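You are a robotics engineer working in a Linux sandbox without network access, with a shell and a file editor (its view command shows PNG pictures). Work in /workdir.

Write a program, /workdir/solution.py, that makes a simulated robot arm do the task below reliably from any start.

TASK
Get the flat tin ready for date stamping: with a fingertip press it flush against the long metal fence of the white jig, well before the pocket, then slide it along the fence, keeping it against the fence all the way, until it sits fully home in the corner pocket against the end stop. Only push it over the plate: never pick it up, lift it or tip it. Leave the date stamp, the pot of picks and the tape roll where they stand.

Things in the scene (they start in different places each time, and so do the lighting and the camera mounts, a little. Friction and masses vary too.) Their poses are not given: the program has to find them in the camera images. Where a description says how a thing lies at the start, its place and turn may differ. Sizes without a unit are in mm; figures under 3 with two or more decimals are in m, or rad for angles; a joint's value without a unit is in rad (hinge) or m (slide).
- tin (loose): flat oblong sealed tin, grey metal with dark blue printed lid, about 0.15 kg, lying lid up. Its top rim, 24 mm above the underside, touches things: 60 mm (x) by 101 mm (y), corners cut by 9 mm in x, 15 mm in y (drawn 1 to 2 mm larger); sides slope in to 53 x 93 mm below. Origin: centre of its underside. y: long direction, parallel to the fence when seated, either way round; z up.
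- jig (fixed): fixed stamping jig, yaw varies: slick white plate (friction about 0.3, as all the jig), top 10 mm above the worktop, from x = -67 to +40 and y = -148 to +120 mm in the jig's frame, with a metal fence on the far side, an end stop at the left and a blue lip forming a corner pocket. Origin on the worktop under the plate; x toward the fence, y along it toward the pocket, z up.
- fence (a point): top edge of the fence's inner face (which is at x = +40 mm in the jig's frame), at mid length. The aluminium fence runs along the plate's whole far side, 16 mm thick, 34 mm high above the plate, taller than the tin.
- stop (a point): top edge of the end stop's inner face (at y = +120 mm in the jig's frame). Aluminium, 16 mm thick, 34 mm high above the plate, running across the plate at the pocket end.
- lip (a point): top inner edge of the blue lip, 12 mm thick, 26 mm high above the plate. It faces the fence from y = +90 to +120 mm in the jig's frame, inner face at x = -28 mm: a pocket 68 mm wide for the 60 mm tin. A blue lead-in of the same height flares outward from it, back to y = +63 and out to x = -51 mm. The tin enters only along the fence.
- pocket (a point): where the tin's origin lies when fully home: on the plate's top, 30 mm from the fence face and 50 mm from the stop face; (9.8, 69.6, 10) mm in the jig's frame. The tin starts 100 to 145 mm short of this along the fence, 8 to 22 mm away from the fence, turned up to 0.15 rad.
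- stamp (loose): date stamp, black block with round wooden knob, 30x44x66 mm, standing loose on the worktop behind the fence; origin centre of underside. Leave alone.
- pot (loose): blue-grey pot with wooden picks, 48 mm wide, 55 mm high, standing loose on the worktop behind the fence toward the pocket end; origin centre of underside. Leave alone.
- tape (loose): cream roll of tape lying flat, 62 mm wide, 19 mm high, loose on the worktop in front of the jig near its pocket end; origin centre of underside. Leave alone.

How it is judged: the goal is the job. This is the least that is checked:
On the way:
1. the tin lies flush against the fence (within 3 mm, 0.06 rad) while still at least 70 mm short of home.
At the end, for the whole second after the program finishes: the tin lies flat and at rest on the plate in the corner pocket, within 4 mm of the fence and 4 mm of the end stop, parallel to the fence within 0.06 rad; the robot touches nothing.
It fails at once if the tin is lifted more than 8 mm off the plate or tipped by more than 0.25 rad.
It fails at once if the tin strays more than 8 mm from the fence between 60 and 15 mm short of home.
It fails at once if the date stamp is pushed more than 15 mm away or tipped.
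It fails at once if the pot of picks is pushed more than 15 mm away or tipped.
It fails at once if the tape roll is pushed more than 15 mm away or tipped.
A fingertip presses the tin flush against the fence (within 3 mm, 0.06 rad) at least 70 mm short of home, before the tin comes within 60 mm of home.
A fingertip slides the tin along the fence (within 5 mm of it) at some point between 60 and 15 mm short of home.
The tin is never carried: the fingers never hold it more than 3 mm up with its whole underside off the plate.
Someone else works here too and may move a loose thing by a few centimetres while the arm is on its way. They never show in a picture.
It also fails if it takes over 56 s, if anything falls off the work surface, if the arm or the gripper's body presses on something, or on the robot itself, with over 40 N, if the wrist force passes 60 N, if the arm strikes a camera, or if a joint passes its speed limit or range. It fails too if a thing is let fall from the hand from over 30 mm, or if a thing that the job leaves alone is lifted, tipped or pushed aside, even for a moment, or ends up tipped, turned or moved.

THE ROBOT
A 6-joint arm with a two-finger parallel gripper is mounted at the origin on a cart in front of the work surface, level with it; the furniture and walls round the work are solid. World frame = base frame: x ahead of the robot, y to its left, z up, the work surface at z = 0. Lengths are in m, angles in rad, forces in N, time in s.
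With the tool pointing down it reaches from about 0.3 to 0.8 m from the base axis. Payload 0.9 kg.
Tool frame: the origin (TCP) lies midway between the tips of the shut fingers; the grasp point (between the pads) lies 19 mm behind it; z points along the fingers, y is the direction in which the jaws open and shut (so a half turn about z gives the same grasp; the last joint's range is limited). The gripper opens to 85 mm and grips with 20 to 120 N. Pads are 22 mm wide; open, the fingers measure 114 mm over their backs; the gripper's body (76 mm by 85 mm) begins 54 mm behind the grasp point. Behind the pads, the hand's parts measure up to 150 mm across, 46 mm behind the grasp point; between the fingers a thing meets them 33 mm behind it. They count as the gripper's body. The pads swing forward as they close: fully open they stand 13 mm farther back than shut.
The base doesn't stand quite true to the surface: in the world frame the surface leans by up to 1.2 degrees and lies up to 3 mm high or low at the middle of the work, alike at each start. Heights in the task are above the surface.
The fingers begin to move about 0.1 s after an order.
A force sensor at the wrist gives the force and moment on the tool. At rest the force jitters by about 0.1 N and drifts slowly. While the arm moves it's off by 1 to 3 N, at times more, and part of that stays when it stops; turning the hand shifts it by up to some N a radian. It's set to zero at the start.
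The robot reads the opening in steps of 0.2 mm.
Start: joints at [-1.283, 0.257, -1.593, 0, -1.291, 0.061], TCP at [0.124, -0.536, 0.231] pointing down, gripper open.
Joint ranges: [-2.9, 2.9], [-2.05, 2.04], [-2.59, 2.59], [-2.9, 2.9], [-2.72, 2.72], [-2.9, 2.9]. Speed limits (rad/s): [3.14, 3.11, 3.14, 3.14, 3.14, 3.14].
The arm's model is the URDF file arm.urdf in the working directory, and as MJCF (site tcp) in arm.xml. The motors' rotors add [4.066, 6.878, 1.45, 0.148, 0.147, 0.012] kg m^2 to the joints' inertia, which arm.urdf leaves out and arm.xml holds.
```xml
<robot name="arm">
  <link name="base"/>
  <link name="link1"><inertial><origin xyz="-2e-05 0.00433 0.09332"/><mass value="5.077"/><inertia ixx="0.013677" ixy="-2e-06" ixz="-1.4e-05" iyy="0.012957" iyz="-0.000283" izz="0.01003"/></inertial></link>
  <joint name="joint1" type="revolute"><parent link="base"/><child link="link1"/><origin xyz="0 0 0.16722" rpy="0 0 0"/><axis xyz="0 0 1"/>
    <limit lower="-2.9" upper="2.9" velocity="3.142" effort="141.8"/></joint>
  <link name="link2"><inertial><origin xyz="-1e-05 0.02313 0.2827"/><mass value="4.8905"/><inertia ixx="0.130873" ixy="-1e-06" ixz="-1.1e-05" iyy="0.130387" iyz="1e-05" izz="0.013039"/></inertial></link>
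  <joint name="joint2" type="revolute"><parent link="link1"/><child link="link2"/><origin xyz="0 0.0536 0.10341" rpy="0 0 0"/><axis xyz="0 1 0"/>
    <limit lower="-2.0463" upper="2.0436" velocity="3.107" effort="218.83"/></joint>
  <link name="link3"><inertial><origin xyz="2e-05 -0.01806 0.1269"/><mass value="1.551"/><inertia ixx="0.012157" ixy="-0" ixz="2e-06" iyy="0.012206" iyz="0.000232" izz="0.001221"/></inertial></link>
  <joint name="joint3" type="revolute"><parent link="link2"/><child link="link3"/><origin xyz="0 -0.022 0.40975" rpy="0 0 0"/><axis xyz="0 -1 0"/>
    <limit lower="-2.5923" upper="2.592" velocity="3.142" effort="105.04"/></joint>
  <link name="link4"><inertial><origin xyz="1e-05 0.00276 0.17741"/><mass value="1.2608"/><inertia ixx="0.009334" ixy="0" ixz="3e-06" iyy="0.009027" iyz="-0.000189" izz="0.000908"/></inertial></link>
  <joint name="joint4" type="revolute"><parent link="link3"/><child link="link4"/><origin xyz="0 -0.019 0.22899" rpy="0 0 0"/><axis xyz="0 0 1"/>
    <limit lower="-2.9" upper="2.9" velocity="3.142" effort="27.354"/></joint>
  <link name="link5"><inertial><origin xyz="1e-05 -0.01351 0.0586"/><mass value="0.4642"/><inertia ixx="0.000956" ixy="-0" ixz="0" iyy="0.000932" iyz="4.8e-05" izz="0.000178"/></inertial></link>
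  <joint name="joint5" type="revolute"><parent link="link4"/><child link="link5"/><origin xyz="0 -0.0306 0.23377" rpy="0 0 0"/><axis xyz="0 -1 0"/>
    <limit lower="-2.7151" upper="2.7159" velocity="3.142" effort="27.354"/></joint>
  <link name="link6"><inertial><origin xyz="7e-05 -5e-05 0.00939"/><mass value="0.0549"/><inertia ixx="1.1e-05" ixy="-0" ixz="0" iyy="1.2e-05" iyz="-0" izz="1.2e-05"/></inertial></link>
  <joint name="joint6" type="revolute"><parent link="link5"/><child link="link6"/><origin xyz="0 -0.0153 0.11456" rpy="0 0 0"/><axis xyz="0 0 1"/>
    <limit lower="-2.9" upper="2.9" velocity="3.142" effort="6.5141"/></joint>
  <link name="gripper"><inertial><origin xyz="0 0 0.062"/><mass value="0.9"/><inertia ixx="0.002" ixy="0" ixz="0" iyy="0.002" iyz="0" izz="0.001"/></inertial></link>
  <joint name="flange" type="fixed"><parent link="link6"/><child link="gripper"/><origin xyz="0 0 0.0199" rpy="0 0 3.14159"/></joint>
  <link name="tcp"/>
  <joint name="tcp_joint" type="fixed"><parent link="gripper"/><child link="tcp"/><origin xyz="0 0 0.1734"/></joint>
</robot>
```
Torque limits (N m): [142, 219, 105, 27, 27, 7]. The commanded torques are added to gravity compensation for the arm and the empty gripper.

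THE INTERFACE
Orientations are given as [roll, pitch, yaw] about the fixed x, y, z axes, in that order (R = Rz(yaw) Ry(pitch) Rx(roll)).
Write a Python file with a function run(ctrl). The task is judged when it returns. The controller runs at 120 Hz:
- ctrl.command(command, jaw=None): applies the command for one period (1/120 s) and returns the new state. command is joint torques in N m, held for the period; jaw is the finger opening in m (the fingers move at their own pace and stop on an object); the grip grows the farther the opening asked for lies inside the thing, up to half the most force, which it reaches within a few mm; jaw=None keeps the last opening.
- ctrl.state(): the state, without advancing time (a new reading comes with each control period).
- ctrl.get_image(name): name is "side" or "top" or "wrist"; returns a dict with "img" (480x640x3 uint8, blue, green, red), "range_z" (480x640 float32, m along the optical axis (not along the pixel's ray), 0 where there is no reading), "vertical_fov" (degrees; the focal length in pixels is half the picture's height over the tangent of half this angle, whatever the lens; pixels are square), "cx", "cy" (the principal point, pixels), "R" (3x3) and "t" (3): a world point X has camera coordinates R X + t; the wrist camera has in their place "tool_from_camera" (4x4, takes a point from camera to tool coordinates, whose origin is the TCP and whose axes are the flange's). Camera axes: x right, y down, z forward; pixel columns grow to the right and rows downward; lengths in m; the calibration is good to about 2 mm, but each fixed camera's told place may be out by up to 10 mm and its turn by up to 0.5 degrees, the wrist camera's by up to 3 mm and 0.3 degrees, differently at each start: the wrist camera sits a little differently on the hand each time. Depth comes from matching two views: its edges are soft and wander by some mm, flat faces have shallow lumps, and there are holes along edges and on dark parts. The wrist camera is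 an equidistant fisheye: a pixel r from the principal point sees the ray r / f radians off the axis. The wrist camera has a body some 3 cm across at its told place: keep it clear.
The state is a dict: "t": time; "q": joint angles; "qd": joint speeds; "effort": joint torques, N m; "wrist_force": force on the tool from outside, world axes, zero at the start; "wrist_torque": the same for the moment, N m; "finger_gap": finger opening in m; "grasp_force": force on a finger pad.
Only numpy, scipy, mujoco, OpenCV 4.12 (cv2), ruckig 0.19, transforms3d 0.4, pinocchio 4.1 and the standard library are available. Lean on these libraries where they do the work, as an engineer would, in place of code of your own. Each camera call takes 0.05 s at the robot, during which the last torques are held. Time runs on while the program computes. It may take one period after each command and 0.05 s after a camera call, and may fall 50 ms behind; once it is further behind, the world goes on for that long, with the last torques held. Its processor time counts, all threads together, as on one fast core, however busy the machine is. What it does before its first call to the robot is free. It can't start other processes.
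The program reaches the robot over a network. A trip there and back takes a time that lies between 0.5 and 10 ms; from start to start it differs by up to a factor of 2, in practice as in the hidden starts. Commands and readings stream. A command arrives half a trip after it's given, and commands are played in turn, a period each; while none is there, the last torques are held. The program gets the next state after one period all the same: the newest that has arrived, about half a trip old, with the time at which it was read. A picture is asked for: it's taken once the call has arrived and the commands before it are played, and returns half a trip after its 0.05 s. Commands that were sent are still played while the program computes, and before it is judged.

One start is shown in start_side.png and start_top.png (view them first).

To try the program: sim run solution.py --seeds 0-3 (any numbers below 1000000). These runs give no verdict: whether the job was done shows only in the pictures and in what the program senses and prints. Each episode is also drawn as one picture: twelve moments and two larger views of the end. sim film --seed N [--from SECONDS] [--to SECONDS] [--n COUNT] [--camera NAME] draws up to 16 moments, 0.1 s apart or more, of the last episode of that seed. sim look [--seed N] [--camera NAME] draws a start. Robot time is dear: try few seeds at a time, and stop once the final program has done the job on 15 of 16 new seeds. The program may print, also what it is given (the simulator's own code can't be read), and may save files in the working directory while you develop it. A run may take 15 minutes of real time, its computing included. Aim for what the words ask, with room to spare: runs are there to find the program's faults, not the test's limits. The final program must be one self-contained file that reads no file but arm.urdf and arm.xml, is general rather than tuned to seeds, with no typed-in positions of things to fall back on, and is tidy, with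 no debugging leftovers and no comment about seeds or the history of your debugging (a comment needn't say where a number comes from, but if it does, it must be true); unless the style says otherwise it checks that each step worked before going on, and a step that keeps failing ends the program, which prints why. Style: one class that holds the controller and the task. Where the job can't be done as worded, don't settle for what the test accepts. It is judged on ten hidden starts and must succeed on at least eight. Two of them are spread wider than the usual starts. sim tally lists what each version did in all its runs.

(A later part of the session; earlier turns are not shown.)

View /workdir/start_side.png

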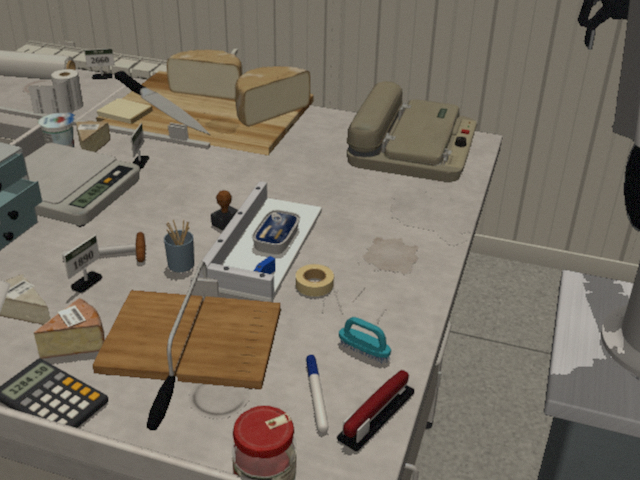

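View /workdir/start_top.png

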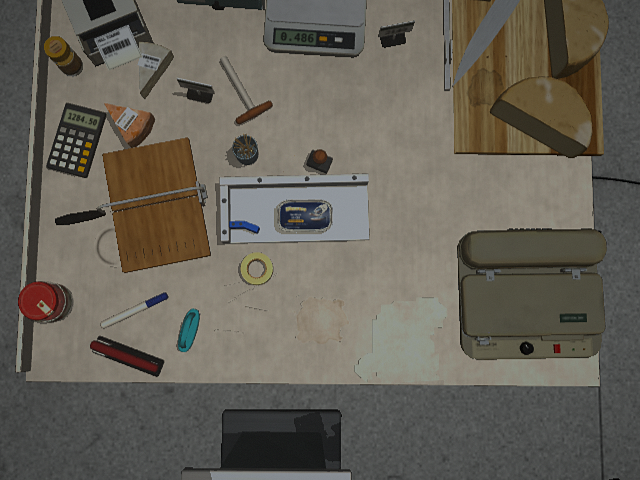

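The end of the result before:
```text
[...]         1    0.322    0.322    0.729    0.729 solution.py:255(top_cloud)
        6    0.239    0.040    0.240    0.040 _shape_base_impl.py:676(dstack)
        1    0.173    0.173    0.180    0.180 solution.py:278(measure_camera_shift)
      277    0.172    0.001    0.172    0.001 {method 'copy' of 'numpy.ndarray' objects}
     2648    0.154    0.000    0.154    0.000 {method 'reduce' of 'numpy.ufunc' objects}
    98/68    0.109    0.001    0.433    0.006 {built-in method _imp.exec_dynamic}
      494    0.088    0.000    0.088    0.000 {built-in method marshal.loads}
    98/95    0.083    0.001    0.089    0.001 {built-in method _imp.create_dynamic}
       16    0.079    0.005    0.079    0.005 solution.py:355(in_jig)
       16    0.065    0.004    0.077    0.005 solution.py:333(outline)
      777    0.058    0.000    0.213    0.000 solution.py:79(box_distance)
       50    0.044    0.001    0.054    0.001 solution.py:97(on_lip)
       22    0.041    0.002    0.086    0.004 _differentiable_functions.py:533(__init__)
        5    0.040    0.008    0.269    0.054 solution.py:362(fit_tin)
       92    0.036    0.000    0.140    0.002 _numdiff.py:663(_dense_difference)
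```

```bash
cd /workdir; cat > dev/tail.py <<'E'

import pickle,os
class Logged(TinSeater):
    log=[];shots=[]
    def servo(s,q):
        super().servo(q)
        if s.jig is not None: s.log.append(np.r_[s.state['t'],s.touch_pose(s.state['q']).p,s.touch_pose(q).p,s.push_force(),s.state['qd']])
    def picture(s,n):
        c=super().picture(n); s.shots.append((n,c,s.state['q'].copy(),s.state['t'],s.jig)); return c
def run(ctrl):
    T=Logged(ctrl); T.log=[];T.shots=[]
    try: T.run()
    finally:
        i=0
        while os.path.exists(f'dev/r{i}.pkl'): i+=1
        print('log',i,T.camera_shift,T.jig.p)
        pickle.dump((np.array(T.log),[(n,c,q,t,None if j is None else tuple(j)) for n,c,q,t,j in T.shots]),open(f'dev/r{i}.pkl','wb'))
E
cat > dev/plot.py <<'E'
import pickle,sys,numpy as np,cv2
L,S=pickle.load(open(f'dev/r{sys.argv[1]}.pkl','rb'))
W=1600;t=L[:,0];t0=t[np.argmax(L[:,3]<.08)];X=((t-t0)/(t[-1]-t0)*W).astype(int)
def pan(Y,lo,hi,step,name):
    im=np.full((260,W,3),255,'u1');f=lambda y:np.clip((hi-y)/(hi-lo)*260,-5,270).astype(int)
    for g in np.arange(lo,hi,step): cv2.line(im,(0,int(f(g))),(W,int(f(g))),(220,)*3);cv2.putText(im,f'{g:g}',(0,int(f(g))),0,.4,(0,0,0))
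    for k in range(int(t0)+1,int(t[-1])+1): cv2.putText(im,str(k),(int((k-t0)/(t[-1]-t0)*W),255),0,.4,(0,0,0))
    for y,c in zip(Y.T,((0,0,255),(0,150,0),(255,0,0))): cv2.polylines(im,[np.c_[X,f(y)].astype('i4')],False,c)
    cv2.putText(im,name,(60,15),0,.5,(0,0,0));return im
o=[pan(L[:,1:4]*1e3,-120,100,20,'pos'),pan((L[:,4:7]-L[:,1:4])*1e3,-4,8,1,'ref-pos'),pan(L[:,7:10],-4,10,2,'force')]
w=[cv2.resize(c['img'],(320,240)) for n,c,*_ in S if n=='wrist'][:15]
while len(w)%5: w.append(w[0]*0)
cv2.imwrite('dev/a.png',np.vstack(o+[np.hstack(w[i:i+5]) for i in range(0,len(w),5)]))
E
cat solution.py dev/tail.py > dev/logged.py; sim run dev/logged.py --seeds 1; python3 dev/plot.py 0
```

View /workdir/dev/a.png

```text
seed 1: ran (22.92 s, 1.07 s of it while the program computed)
  peaks (forces smoothed over 0.04 s; joint_speed as a share of its limit): {'wrist_N': 8.1, 'joint_speed': 0.32}
  printed:
      3.6 s  seen: tin 18.7 mm from the fence, 127.7 mm short of home, turned -0.029 rad
      6.7 s  pressing: tin 18.9 mm from the fence, 126.1 mm short of home, turned -0.030 rad
      9.3 s  pressed: tin 1.5 mm from the fence, 124.2 mm short of home, turned -0.003 rad
     10.8 s  seen: tin 1.0 mm from the fence, 126.3 mm short of home, turned -0.007 rad
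     14.8 s  sliding: tin 1.6 mm from the fence, 124.4 mm short of home, turned 0.007 rad
     21.2 s  seen: tin 0.8 mm from the fence, 0.6 mm short of home, turned -0.001 rad
    Done: the tin is home.
    log 0 [0.0029109  0.00168964 0.        ] [ 5.45780122e-01 -2.37744677e-02 -1.74129136e-04]
seed 1 drawn, picture: /workdir/pics/film_3_1.png
1 run
```

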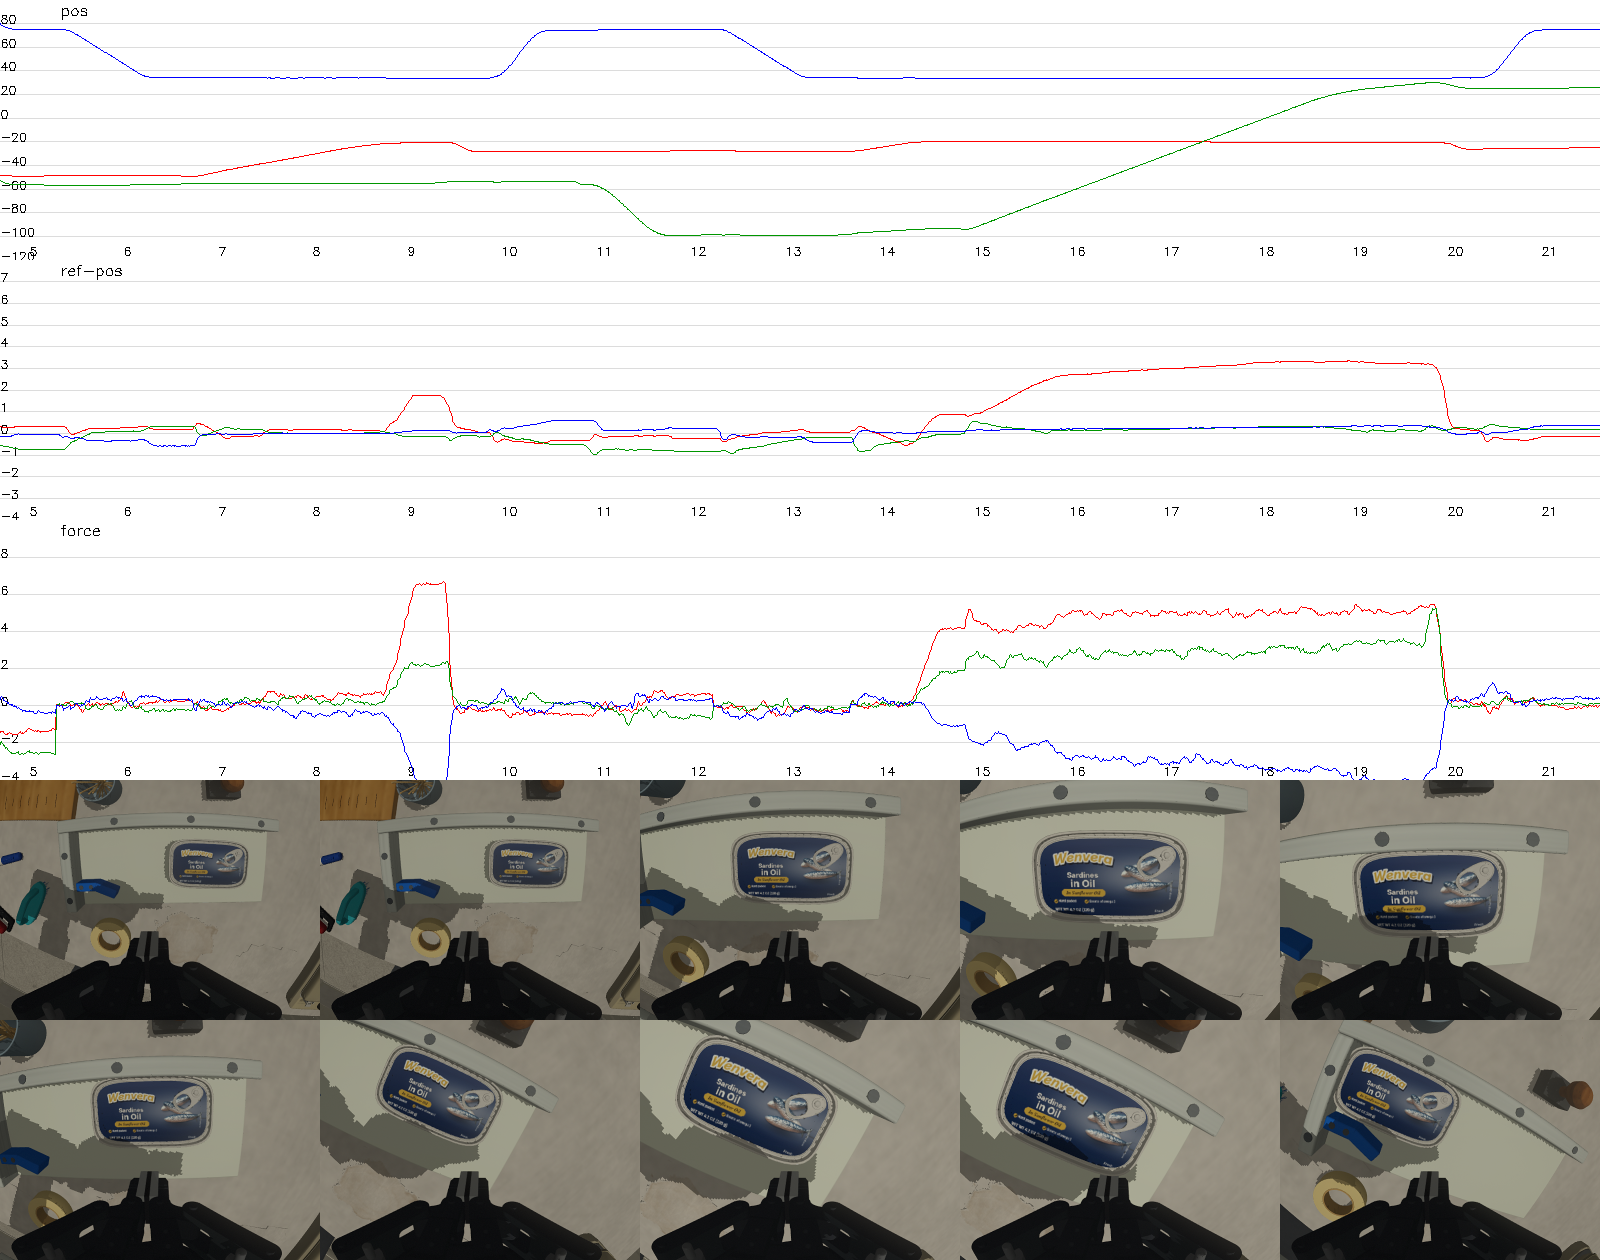

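```bash
cd /workdir; sim run dev/logged.py --seeds 0,2,5,9 2>&1 || sim run dev/logged.py --seeds 2-5
```

```text
seed 0: ran (21.51 s, 1.36 s of it while the program computed)
  peaks (forces smoothed over 0.04 s; joint_speed as a share of its limit): {'wrist_N': 7.41, 'joint_speed': 0.32}
  printed:
      3.6 s  seen: tin 17.7 mm from the fence, 84.9 mm short of home, turned 0.088 rad
      6.5 s  pressing: tin 17.8 mm from the fence, 85.4 mm short of home, turned 0.087 rad
      9.1 s  pressed: tin 1.4 mm from the fence, 88.4 mm short of home, turned 0.001 rad
     10.6 s  seen: tin 0.9 mm from the fence, 87.6 mm short of home, turned -0.002 rad
     14.6 s  sliding: tin 1.6 mm from the fence, 85.8 mm short of home, turned 0.002 rad
     19.9 s  seen: tin 0.5 mm from the fence, 0.4 mm short of home, turned -0.000 rad
    Done: the tin is home.
    log 2 [ 0.00319892 -0.00134944  0.        ] [ 0.5306266  -0.17234231 -0.00151265]
seed 2: ran (23.47 s, 1.74 s of it while the program computed)
  peaks (forces smoothed over 0.04 s; joint_speed as a share of its limit): {'wrist_N': 9.09, 'joint_speed': 0.32}
  printed:
      4.2 s  seen: tin 17.0 mm from the fence, 127.3 mm short of home, turned 0.160 rad
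      7.3 s  pressing: tin 16.6 mm from the fence, 129.0 mm short of home, turned 0.152 rad
      9.9 s  pressed: tin -0.0 mm from the fence, 132.4 mm short of home, turned 0.010 rad
     11.4 s  seen: tin -0.3 mm from the fence, 132.6 mm short of home, turned 0.014 rad
     15.3 s  sliding: tin 0.5 mm from the fence, 133.0 mm short of home, turned 0.013 rad
     21.8 s  seen: tin -0.3 mm from the fence, -0.5 mm short of home, turned 0.001 rad
    Done: the tin is home.
    log 3 [ 0.00305222 -0.00076848  0.        ] [ 0.62443942 -0.0907987   0.00254625]
seed 5: ran (23.48 s, 1.51 s of it while the program computed)
  peaks (forces smoothed over 0.04 s; joint_speed as a share of its limit): {'wrist_N': 8.44, 'joint_speed': 0.32}
  printed:
      3.9 s  seen: tin 22.3 mm from the fence, 129.2 mm short of home, turned -0.138 rad
      6.8 s  pressing: tin 23.0 mm from the fence, 126.2 mm short of home, turned -0.141 rad
      9.6 s  pressed: tin 1.6 mm from the fence, 122.4 mm short of home, turned -0.003 rad
     11.1 s  seen: tin 0.9 mm from the fence, 125.1 mm short of home, turned -0.002 rad
     15.2 s  sliding: tin 1.9 mm from the fence, 122.1 mm short of home, turned 0.004 rad
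     21.8 s  seen: tin 0.9 mm from the fence, 1.0 mm short of home, turned 0.002 rad
    Done: the tin is home.
    log 1 [-0.00030782 -0.00050119  0.        ] [ 0.66407395 -0.14191747 -0.00204712]
seed 9: ran (29.25 s, 2.02 s of it while the program computed)
  peaks (forces smoothed over 0.04 s; joint_speed as a share of its limit): {'wrist_N': 8.5, 'joint_speed': 0.32}
  printed:
      4.5 s  seen: tin 12.7 mm from the fence, 104.7 mm short of home, turned 0.124 rad
      7.3 s  pressing: tin 12.5 mm from the fence, 104.4 mm short of home, turned 0.127 rad
      9.4 s  pressed: tin 2.1 mm from the fence, 106.7 mm short of home, turned 0.050 rad
      9.4 s  step failed: the tin is not flush after pressing
     12.0 s  seen: tin 0.6 mm from the fence, 106.2 mm short of home, turned 0.050 rad
     14.9 s  pressing: tin 1.8 mm from the fence, 106.8 mm short of home, turned 0.043 rad
     16.5 s  pressed: tin 1.0 mm from the fence, 106.1 mm short of home, turned 0.007 rad
     18.0 s  seen: tin 0.7 mm from the fence, 106.3 mm short of home, turned 0.006 rad
     21.9 s  sliding: tin 1.1 mm from the fence, 106.8 mm short of home, turned 0.008 rad
     27.6 s  seen: tin 0.2 mm from the fence, 0.1 mm short of home, turned 0.003 rad
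    Done: the tin is home.
    log 4 [ 0.00132182 -0.00171188  0.        ] [ 0.60354553 -0.08909826  0.00180556]
seed 0 drawn, picture: /workdir/pics/film_7_0.png
seed 2 drawn, picture: /workdir/pics/film_7_2.png
seed 5 drawn, picture: /workdir/pics/film_7_5.png
seed 9 drawn, picture: /workdir/pics/film_7_9.png
4 run
```

```bash
cd /workdir; python3 dev/plot.py 4
```

View /workdir/dev/a.png

View /workdir/pics/film_7_0.png

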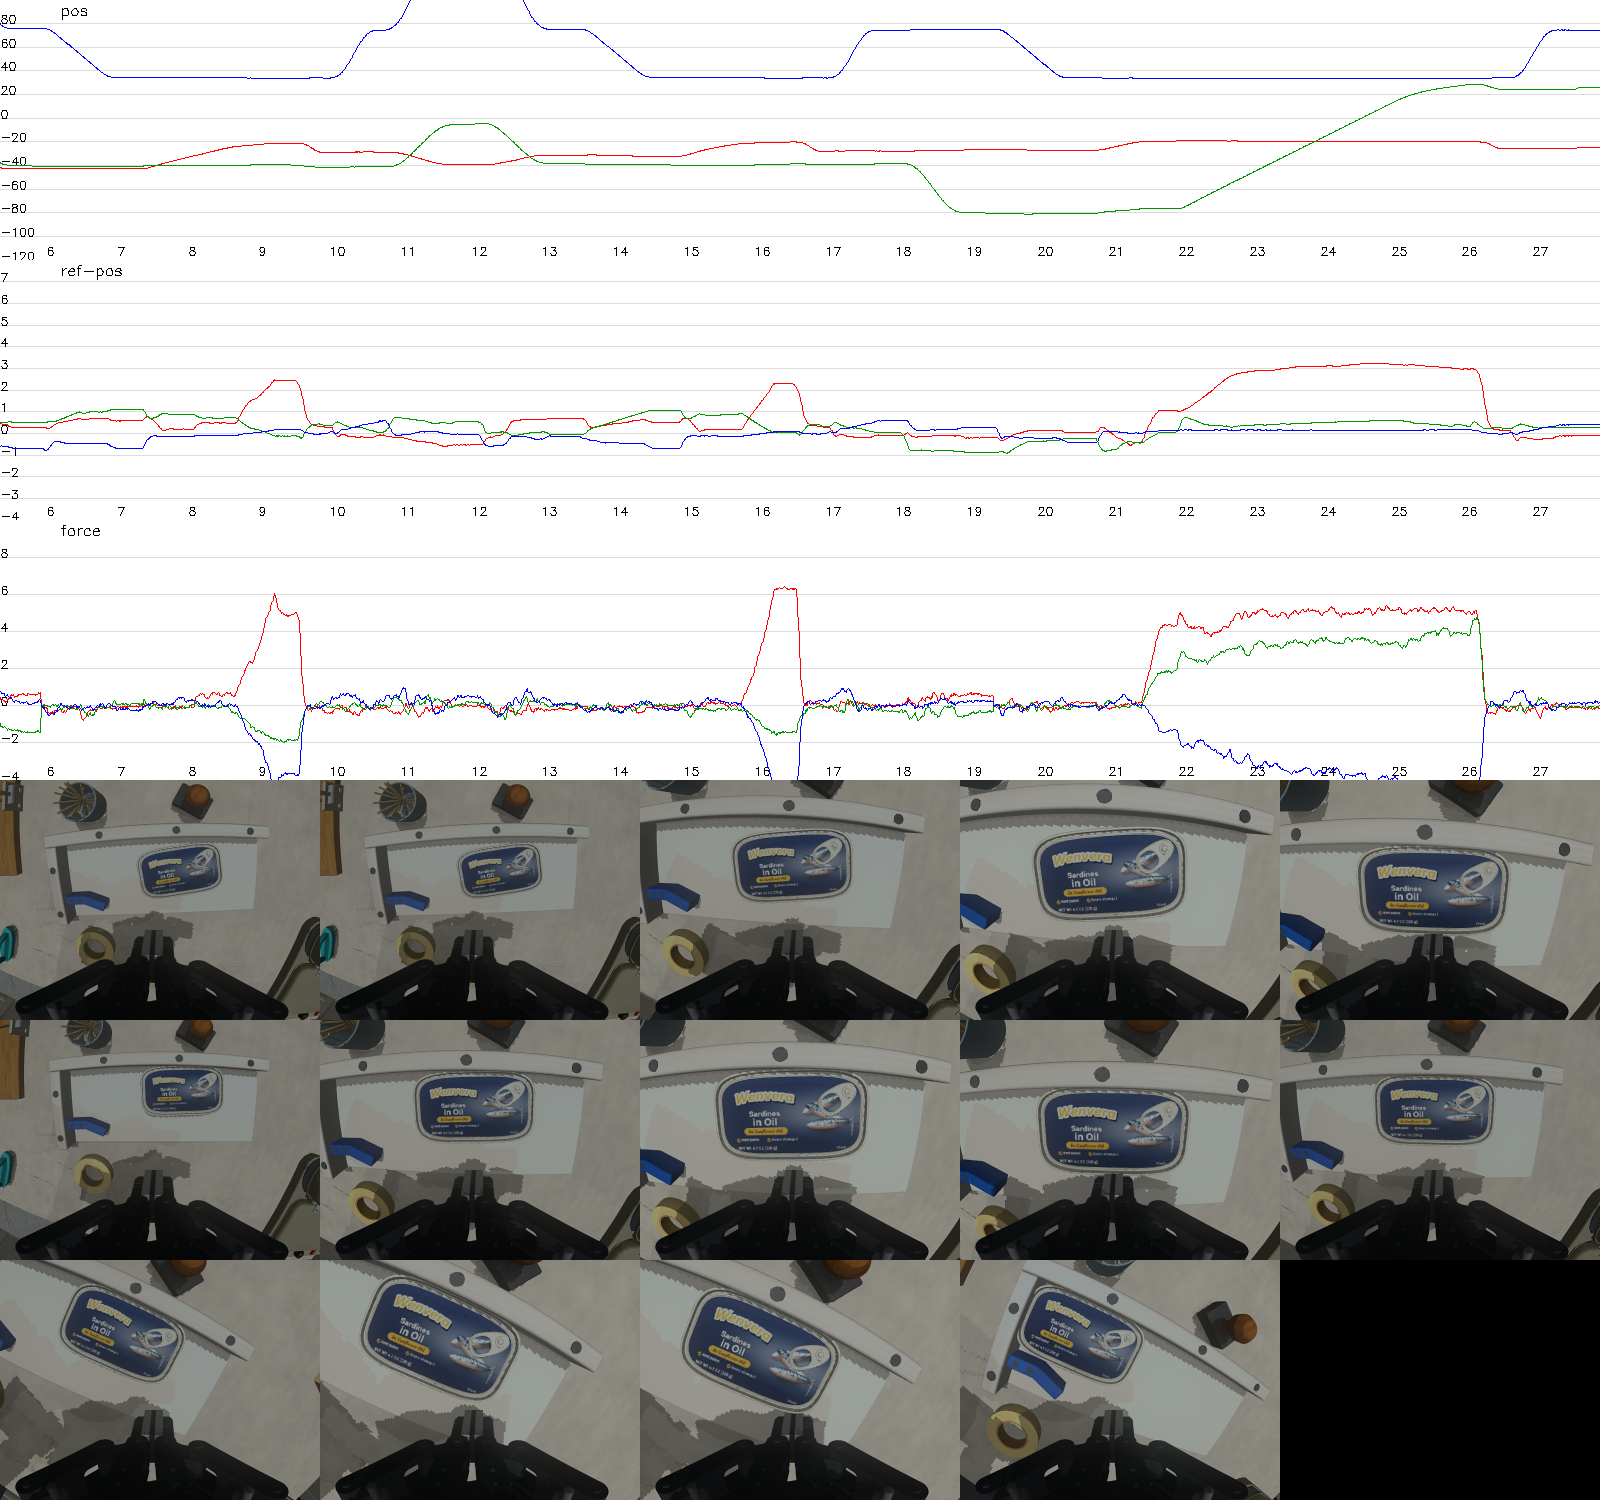

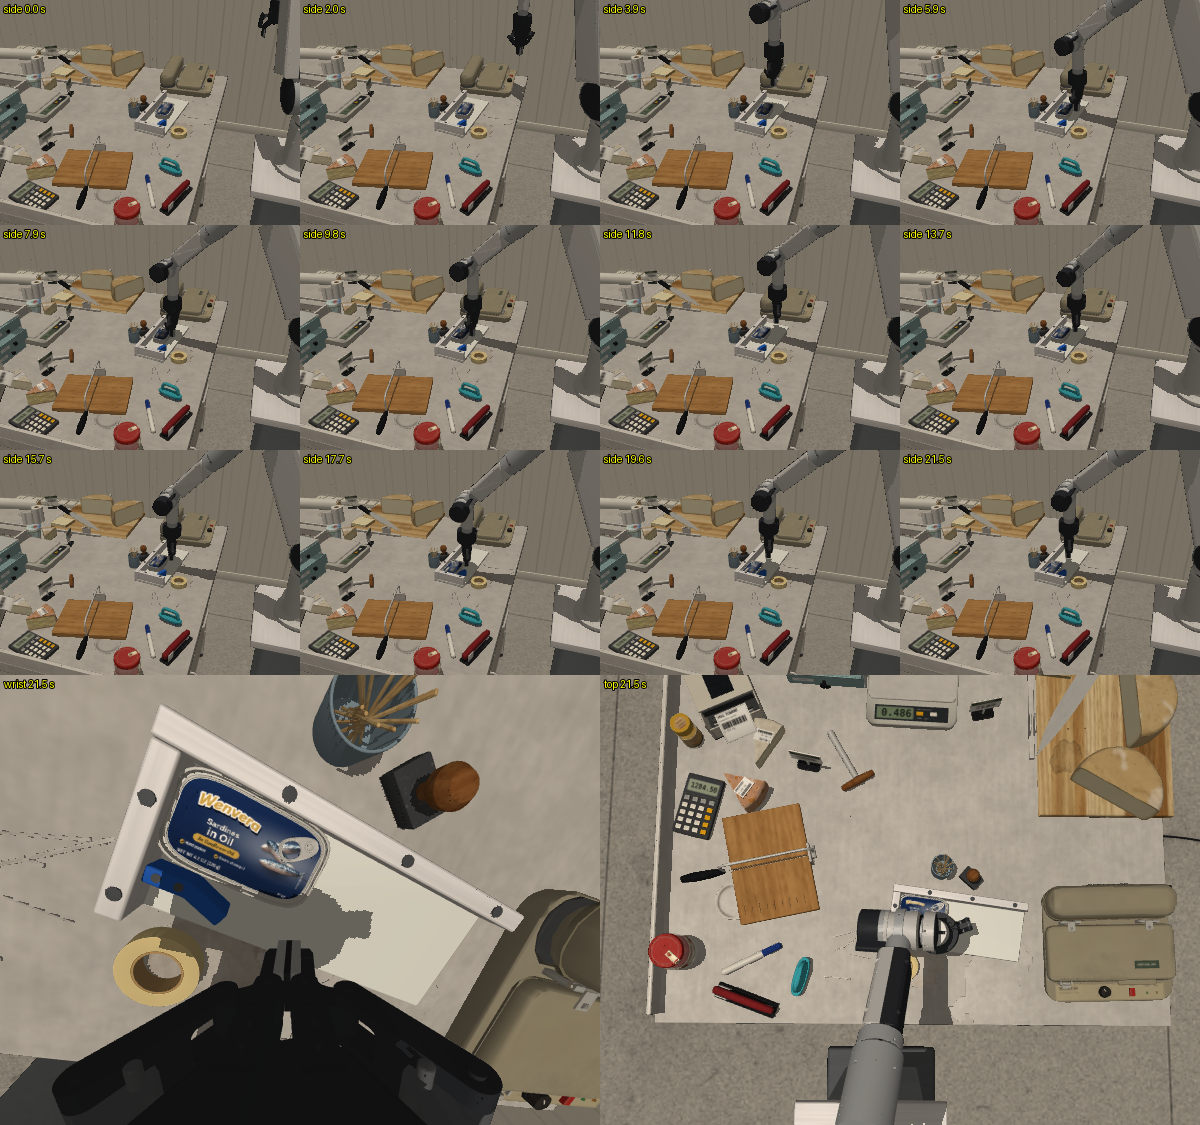

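```bash
cd /workdir; cat > dev/off2.py <<'E'
import sys,pickle,time;sys.path.insert(0,'.')
import numpy as np, solution as S
np.set_printoptions(linewidth=200,suppress=True,precision=1)
class C:
    def state(s): return dict(q=np.array([-1.283, 0.257, -1.593, 0, -1.291, 0.061]),qd=np.zeros(6),t=0,wrist_force=np.zeros(3))
    def command(s,*a): return s.state()
for r in sys.argv[1:]:
    L,sh=pickle.load(open(f'dev/r{r}.pkl','rb'));T=S.TinSeater(C());k=[1]
    def pic(n):
        if n=='top': return sh[0][1]
        T.state['q']=sh[k[0]][2];return sh[k[0]][1]
    T.picture=pic;T.find_jig();J=T.jig;print('run',r,T.camera_shift*1e3)
    for i in range(2,len(sh)):
        k[0]=i;w=T.wrist_cloud();Jp=T.jig;T.jig=J;t0=T.fit_tin(w);T.jig=Jp;tin=T.look()
        cl=T.in_jig(w);z=cl[...,2];pz=np.median(z[(abs(z-.01)<.004)&(abs(cl[...,0]+.01)<.04)&(abs(cl[...,1])<.11)])
        e=T.outline(cl,S.WALL_Z)*1e3;m=lambda a:np.median(a) if len(a)>8 else np.nan
        ed=np.array([m(e[(abs(e[:,0]-40)<4)&(abs(e[:,1])<110),0])-40,m(e[(abs(e[:,0]-56)<4)&(abs(e[:,1])<110),0])-56,m(e[(abs(e[:,1]-120)<5)&(abs(e[:,0])<30),1])-120,m(e[(abs(e[:,1]-136)<5)&(abs(e[:,0])<30),1])-136,m(e[(abs(e[:,1]+148)<6)&(abs(e[:,0]-48)<5),1])+148])
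        print(f'{sh[i][3]:5.1f} z{T.touch_pose(sh[i][2]).p[2]*1e3:4.0f} plate{pz*1e3:5.1f} fixed',np.array([10-t0[0]*1e3,69.6-t0[1]*1e3,t0[2]*1e3]),'refit',np.array([10-tin[0]*1e3,69.6-tin[1]*1e3,tin[2]*1e3]),'edges',ed,'touch',T.touch_pose(sh[i][2]).p*1e3)
E
OMP_NUM_THREADS=1 python3 dev/off2.py 0 1 2 3 4
```

```text
run 0 [2.9 1.7 0. ]
  3.6 z 159 plate 10.3 fixed [ 18.5 127.8 -28.1] refit [ 18.7 127.7 -29.1] edges [ 1.1 -1.   0.1 -0.7  0.1] touch [-39.7  13.2 159.1]
  5.1 z  75 plate 10.7 fixed [ 18.5 126.4 -29.9] refit [ 18.6 126.7 -26. ] edges [ 0.3 -0.3  nan  nan -0.8] touch [-48.9 -56.9  75. ]
  6.6 z  35 plate 10.8 fixed [ 18.4 126.5 -31.3] refit [ 18.9 126.1 -29.9] edges [-0.2 -0.3  nan  nan -0.9] touch [-49.2 -55.7  34.6]
  9.3 z  34 plate 10.9 fixed [  1.5 125.9  -6. ] refit [  1.5 124.2  -3. ] edges [ 0.3 -0.2  nan  nan -0.9] touch [-20.3 -54.   33.9]
 10.8 z  74 plate 10.7 fixed [  1.  125.4 -12.3] refit [  1.  126.3  -6.9] edges [ 0.5 -0.5  nan  nan -1.7] touch [-28.2 -56.2  74.4]
 12.1 z  75 plate 10.5 fixed [  0.9 125.2 -14.2] refit [  1.  125.4  -8.3] edges [-0.1 -0.6  nan  nan -0.6] touch [-27.7 -98.8  74.8]
 13.5 z  34 plate 10.7 fixed [  1.  125.1 -12.2] refit [  1.2 124.2  -5.3] edges [-0.3 -0.4  nan  nan -0.4] touch [-28.1 -98.1  34.4]
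 14.8 z  34 plate 10.7 fixed [  1.4 124.5  -4.6] refit [  1.6 124.4   7.2] edges [-0.2 -0.5  nan  nan -0.9] touch [-19.7 -94.5  33.9]
 21.2 z  75 plate 10.7 fixed [ 0.5  0.8 -3.8] refit [ 0.8  0.6 -1.3] edges [ 0.4 -0.4  0.1 -0.3 -3. ] touch [-25.   25.8  74.6]
run 1 [-0.3 -0.5  0. ]
  3.9 z 154 plate 10.5 fixed [  22.1  129.4 -137.3] refit [  22.3  129.2 -138.4] edges [ 1.  -0.8  0.1 -0.5 -0.7] touch [-39.9  -9.2 153.7]
  5.2 z  76 plate 10.8 fixed [  21.8  128.3 -138.2] refit [  22.3  128.6 -137.2] edges [ 0.1 -0.2  nan  nan -1.4] touch [-52.4 -56.   75.8]
  6.7 z  35 plate 11.0 fixed [  21.7  128.3 -135. ] refit [  23.   126.2 -140.6] edges [-0.5  0.   nan  nan -0.9] touch [-53.1 -52.8  34.8]
  9.6 z  34 plate 11.1 fixed [  1.3 124.2  -2.9] refit [  1.6 122.4  -2.6] edges [ 0.2 -0.2  nan  nan -0.9] touch [-20.5 -52.7  33.9]
 11.1 z  74 plate 10.8 fixed [  0.7 124.2  -3.1] refit [  0.9 125.1  -1.7] edges [ 0.4 -0.5  nan  nan -2.3] touch [-27.8 -54.   74.4]
 12.5 z  75 plate 10.8 fixed [  0.  124.1  -7.1] refit [  1.  123.7  -1.1] edges [-0.1 -0.6  nan  nan -0.7] touch [-28.1 -97.2  74.7]
 13.9 z  34 plate 11.1 fixed [  0.4 123.8  -9.1] refit [  1.5 122.9  -3.1] edges [-0.4 -0.2  nan  nan -0.9] touch [-27.9 -97.3  34.5]
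 15.2 z  34 plate 11.1 fixed [  0.9 123.6   0.1] refit [  1.9 122.1   4.3] edges [-0.2 -0.3  nan  nan -0.8] touch [-19.8 -92.1  33.8]
 21.8 z  75 plate 11.0 fixed [0.4 1.1 2.1] refit [0.9 1.  1.9] edges [ 0.2 -0.4 -0.1 -0.2 -1.9] touch [-25.3  26.3  74.6]
run 2 [ 3.2 -1.3  0. ]
  3.6 z 164 plate 10.3 fixed [17.6 84.9 87.2] refit [17.7 84.9 87.6] edges [ 1.  -0.9  0.  -0.3  0.1] touch [-35.6  -6.4 164. ]
  5.0 z  76 plate 10.6 fixed [17.2 85.  91.6] refit [17.5 85.4 93.2] edges [ 0.3 -0.3 -0.5  1.  -1.5] touch [-47.8 -19.3  75.6]
  6.4 z  35 plate 10.7 fixed [17.1 85.1 87.6] refit [17.8 85.4 87.3] edges [-0.1 -0.3  nan  nan  nan] touch [-47.9 -19.9  34.6]
  9.1 z  34 plate 10.8 fixed [ 1.1 87.5  1.5] refit [ 1.4 88.4  0.6] edges [ 0.4 -0.3  nan  nan  nan] touch [-20.3 -20.2  33.8]
 10.6 z  74 plate 10.6 fixed [ 0.6 87.4 -0.5] refit [ 0.9 87.6 -1.6] edges [ 0.5 -0.5 -0.5  0.  -1.5] touch [-27.9 -19.1  74.5]
 11.8 z  75 plate 10.6 fixed [ 0.4 87.  -6.1] refit [ 0.8 87.2  0.3] edges [ 0.1 -0.6  nan  nan -0.6] touch [-27.4 -61.2  74.8]
 13.2 z  34 plate 10.7 fixed [ 0.8 87.1  5.5] refit [ 1.4 86.2 11.3] edges [-0.2 -0.5  nan  nan -0.8] touch [-27.8 -60.2  34.4]
 14.6 z  34 plate 10.7 fixed [ 1.1 86.6 -2.6] refit [ 1.6 85.8  2.1] edges [-0.1 -0.5  nan  nan -1.1] touch [-19.8 -55.6  33.7]
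 19.9 z  75 plate 10.4 fixed [ 0.3  0.6 -0.9] refit [ 0.5  0.4 -0.3] edges [ 0.3 -0.6  0.  -0.4 -2. ] touch [-27.5  26.2  74.7]
run 3 [ 3.1 -0.8  0. ]
  4.2 z 162 plate 10.2 fixed [ 16.7 127.3 158.5] refit [ 17.  127.3 159.6] edges [ 1.3 -1.3  0.  -1.   2.2] touch [-31.8   0.6 161.6]
  5.7 z  76 plate  9.5 fixed [ 16.5 126.3 148.9] refit [ 16.6 129.3 149.4] edges [ 0.7 -0.5  nan  nan -0.8] touch [-46.4 -65.6  75.5]
  7.1 z  35 plate  9.2 fixed [ 16.4 126.2 150.8] refit [ 16.6 129.  151.9] edges [ 0.5 -0.5  nan  nan -0.9] touch [-46.4 -65.1  34.6]
  9.9 z  34 plate  9.2 fixed [ -0.4 129.9   6. ] refit [ -0.  132.4  10.2] edges [ 0.6 -0.6  nan  nan -1.1] touch [-19.7 -64.5  33.7]
 11.4 z  74 plate  9.5 fixed [ -0.6 130.3  11.5] refit [ -0.3 132.6  13.5] edges [ 0.9 -0.8  nan  nan -1. ] touch [-27.  -64.1  74.3]
 12.6 z  75 plate  9.3 fixed [ -0.7 130.5   4. ] refit [ -0.1 134.3  18.4] edges [ 0.1 -1.   nan  nan -1.4] touch [ -25.8 -108.4   74.7]
 14.0 z  34 plate  9.0 fixed [ -0.4 130.2   8.4] refit [  0.4 133.5  19.5] edges [-0.1 -1.1  nan  nan -0.8] touch [ -26.3 -108.2   34.4]
 15.3 z  34 plate  9.0 fixed [ -0.4 129.9  -0.8] refit [  0.5 133.   12.6] edges [-0.1 -1.1  nan  nan -0.6] touch [ -18.3 -103.5   33.7]
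 21.8 z  75 plate  9.7 fixed [-0.9 -0.9 -2.2] refit [-0.3 -0.5  1.2] edges [ 0.5 -0.8  0.5 -0.8  1. ] touch [-26.3  26.6  74.6]
run 4 [ 1.3 -1.7  0. ]
  4.5 z 152 plate 10.3 fixed [ 12.8 104.7 125.3] refit [ 12.7 104.7 123.8] edges [ 1.3 -1.1  0.  -0.2  0. ] touch [-24.   -4.9 152.2]
  5.8 z  76 plate 10.2 fixed [ 12.8 104.1 128.3] refit [ 12.5 105.  128.8] edges [ 0.4 -0.5 -0.4  nan -0.1] touch [-42.6 -40.9  75.7]
  7.2 z  35 plate 10.2 fixed [ 12.9 104.  126.2] refit [ 12.5 104.4 126.8] edges [ 0.3 -0.3  nan  nan -0.6] touch [-42.7 -40.5  34.7]
  9.4 z  34 plate 10.1 fixed [  2.4 105.3  48.6] refit [  2.1 106.7  49.8] edges [ 0.5 -0.4  nan  nan -0.8] touch [-21.3 -40.3  33.8]
 12.0 z 160 plate 10.3 fixed [  1.  106.2  48.7] refit [  0.6 106.2  49.7] edges [ 1.  -0.6  0.4 -1.1  1.7] touch [-39.3  -4.2 160. ]
 13.3 z  75 plate 10.2 fixed [  2.  105.4  52.6] refit [  1.7 105.9  52.5] edges [ 0.8 -0.6 -0.8  nan -0.1] touch [-31.4 -38.7  75.1]
 14.8 z  35 plate 10.2 fixed [  2.2 105.3  44.6] refit [  1.8 106.8  43.1] edges [ 0.6 -0.4  nan  nan -0.3] touch [-32.1 -40.1  34.7]
 16.5 z  34 plate 10.1 fixed [  1.4 105.3   6.6] refit [  1.  106.1   7.3] edges [ 0.5 -0.4  nan  nan -1.1] touch [-20.1 -38.5  33.9]
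 18.0 z  74 plate 10.2 fixed [  1.  105.6   6.5] refit [  0.7 106.3   6. ] edges [ 0.8 -0.6 -0.5  nan -0.6] touch [-27.9 -38.6  74.4]
 19.2 z  75 plate 10.2 fixed [  0.8 105.1  -2.9] refit [  0.6 106.6   6.5] edges [ 0.  -0.7  nan  nan -0.7] touch [-26.5 -80.9  74.7]
 20.7 z  34 plate 10.1 fixed [  1.1 105.2   2.1] refit [  0.9 106.4   8.6] edges [-0.1 -0.7  nan  nan -0.5] touch [-27.1 -80.5  34.4]
 21.9 z  34 plate 10.1 fixed [  1.4 105.   -2. ] refit [  1.1 106.8   8.1] edges [-0.  -0.6  nan  nan -1. ] touch [-19.1 -76.8  33.9]
 27.6 z  75 plate 10.2 fixed [ 0.4 -0.3  2.2] refit [0.2 0.1 3.4] edges [ 0.3 -0.6  0.1 -0.4  1.4] touch [-25.1  26.1  74.6]
```

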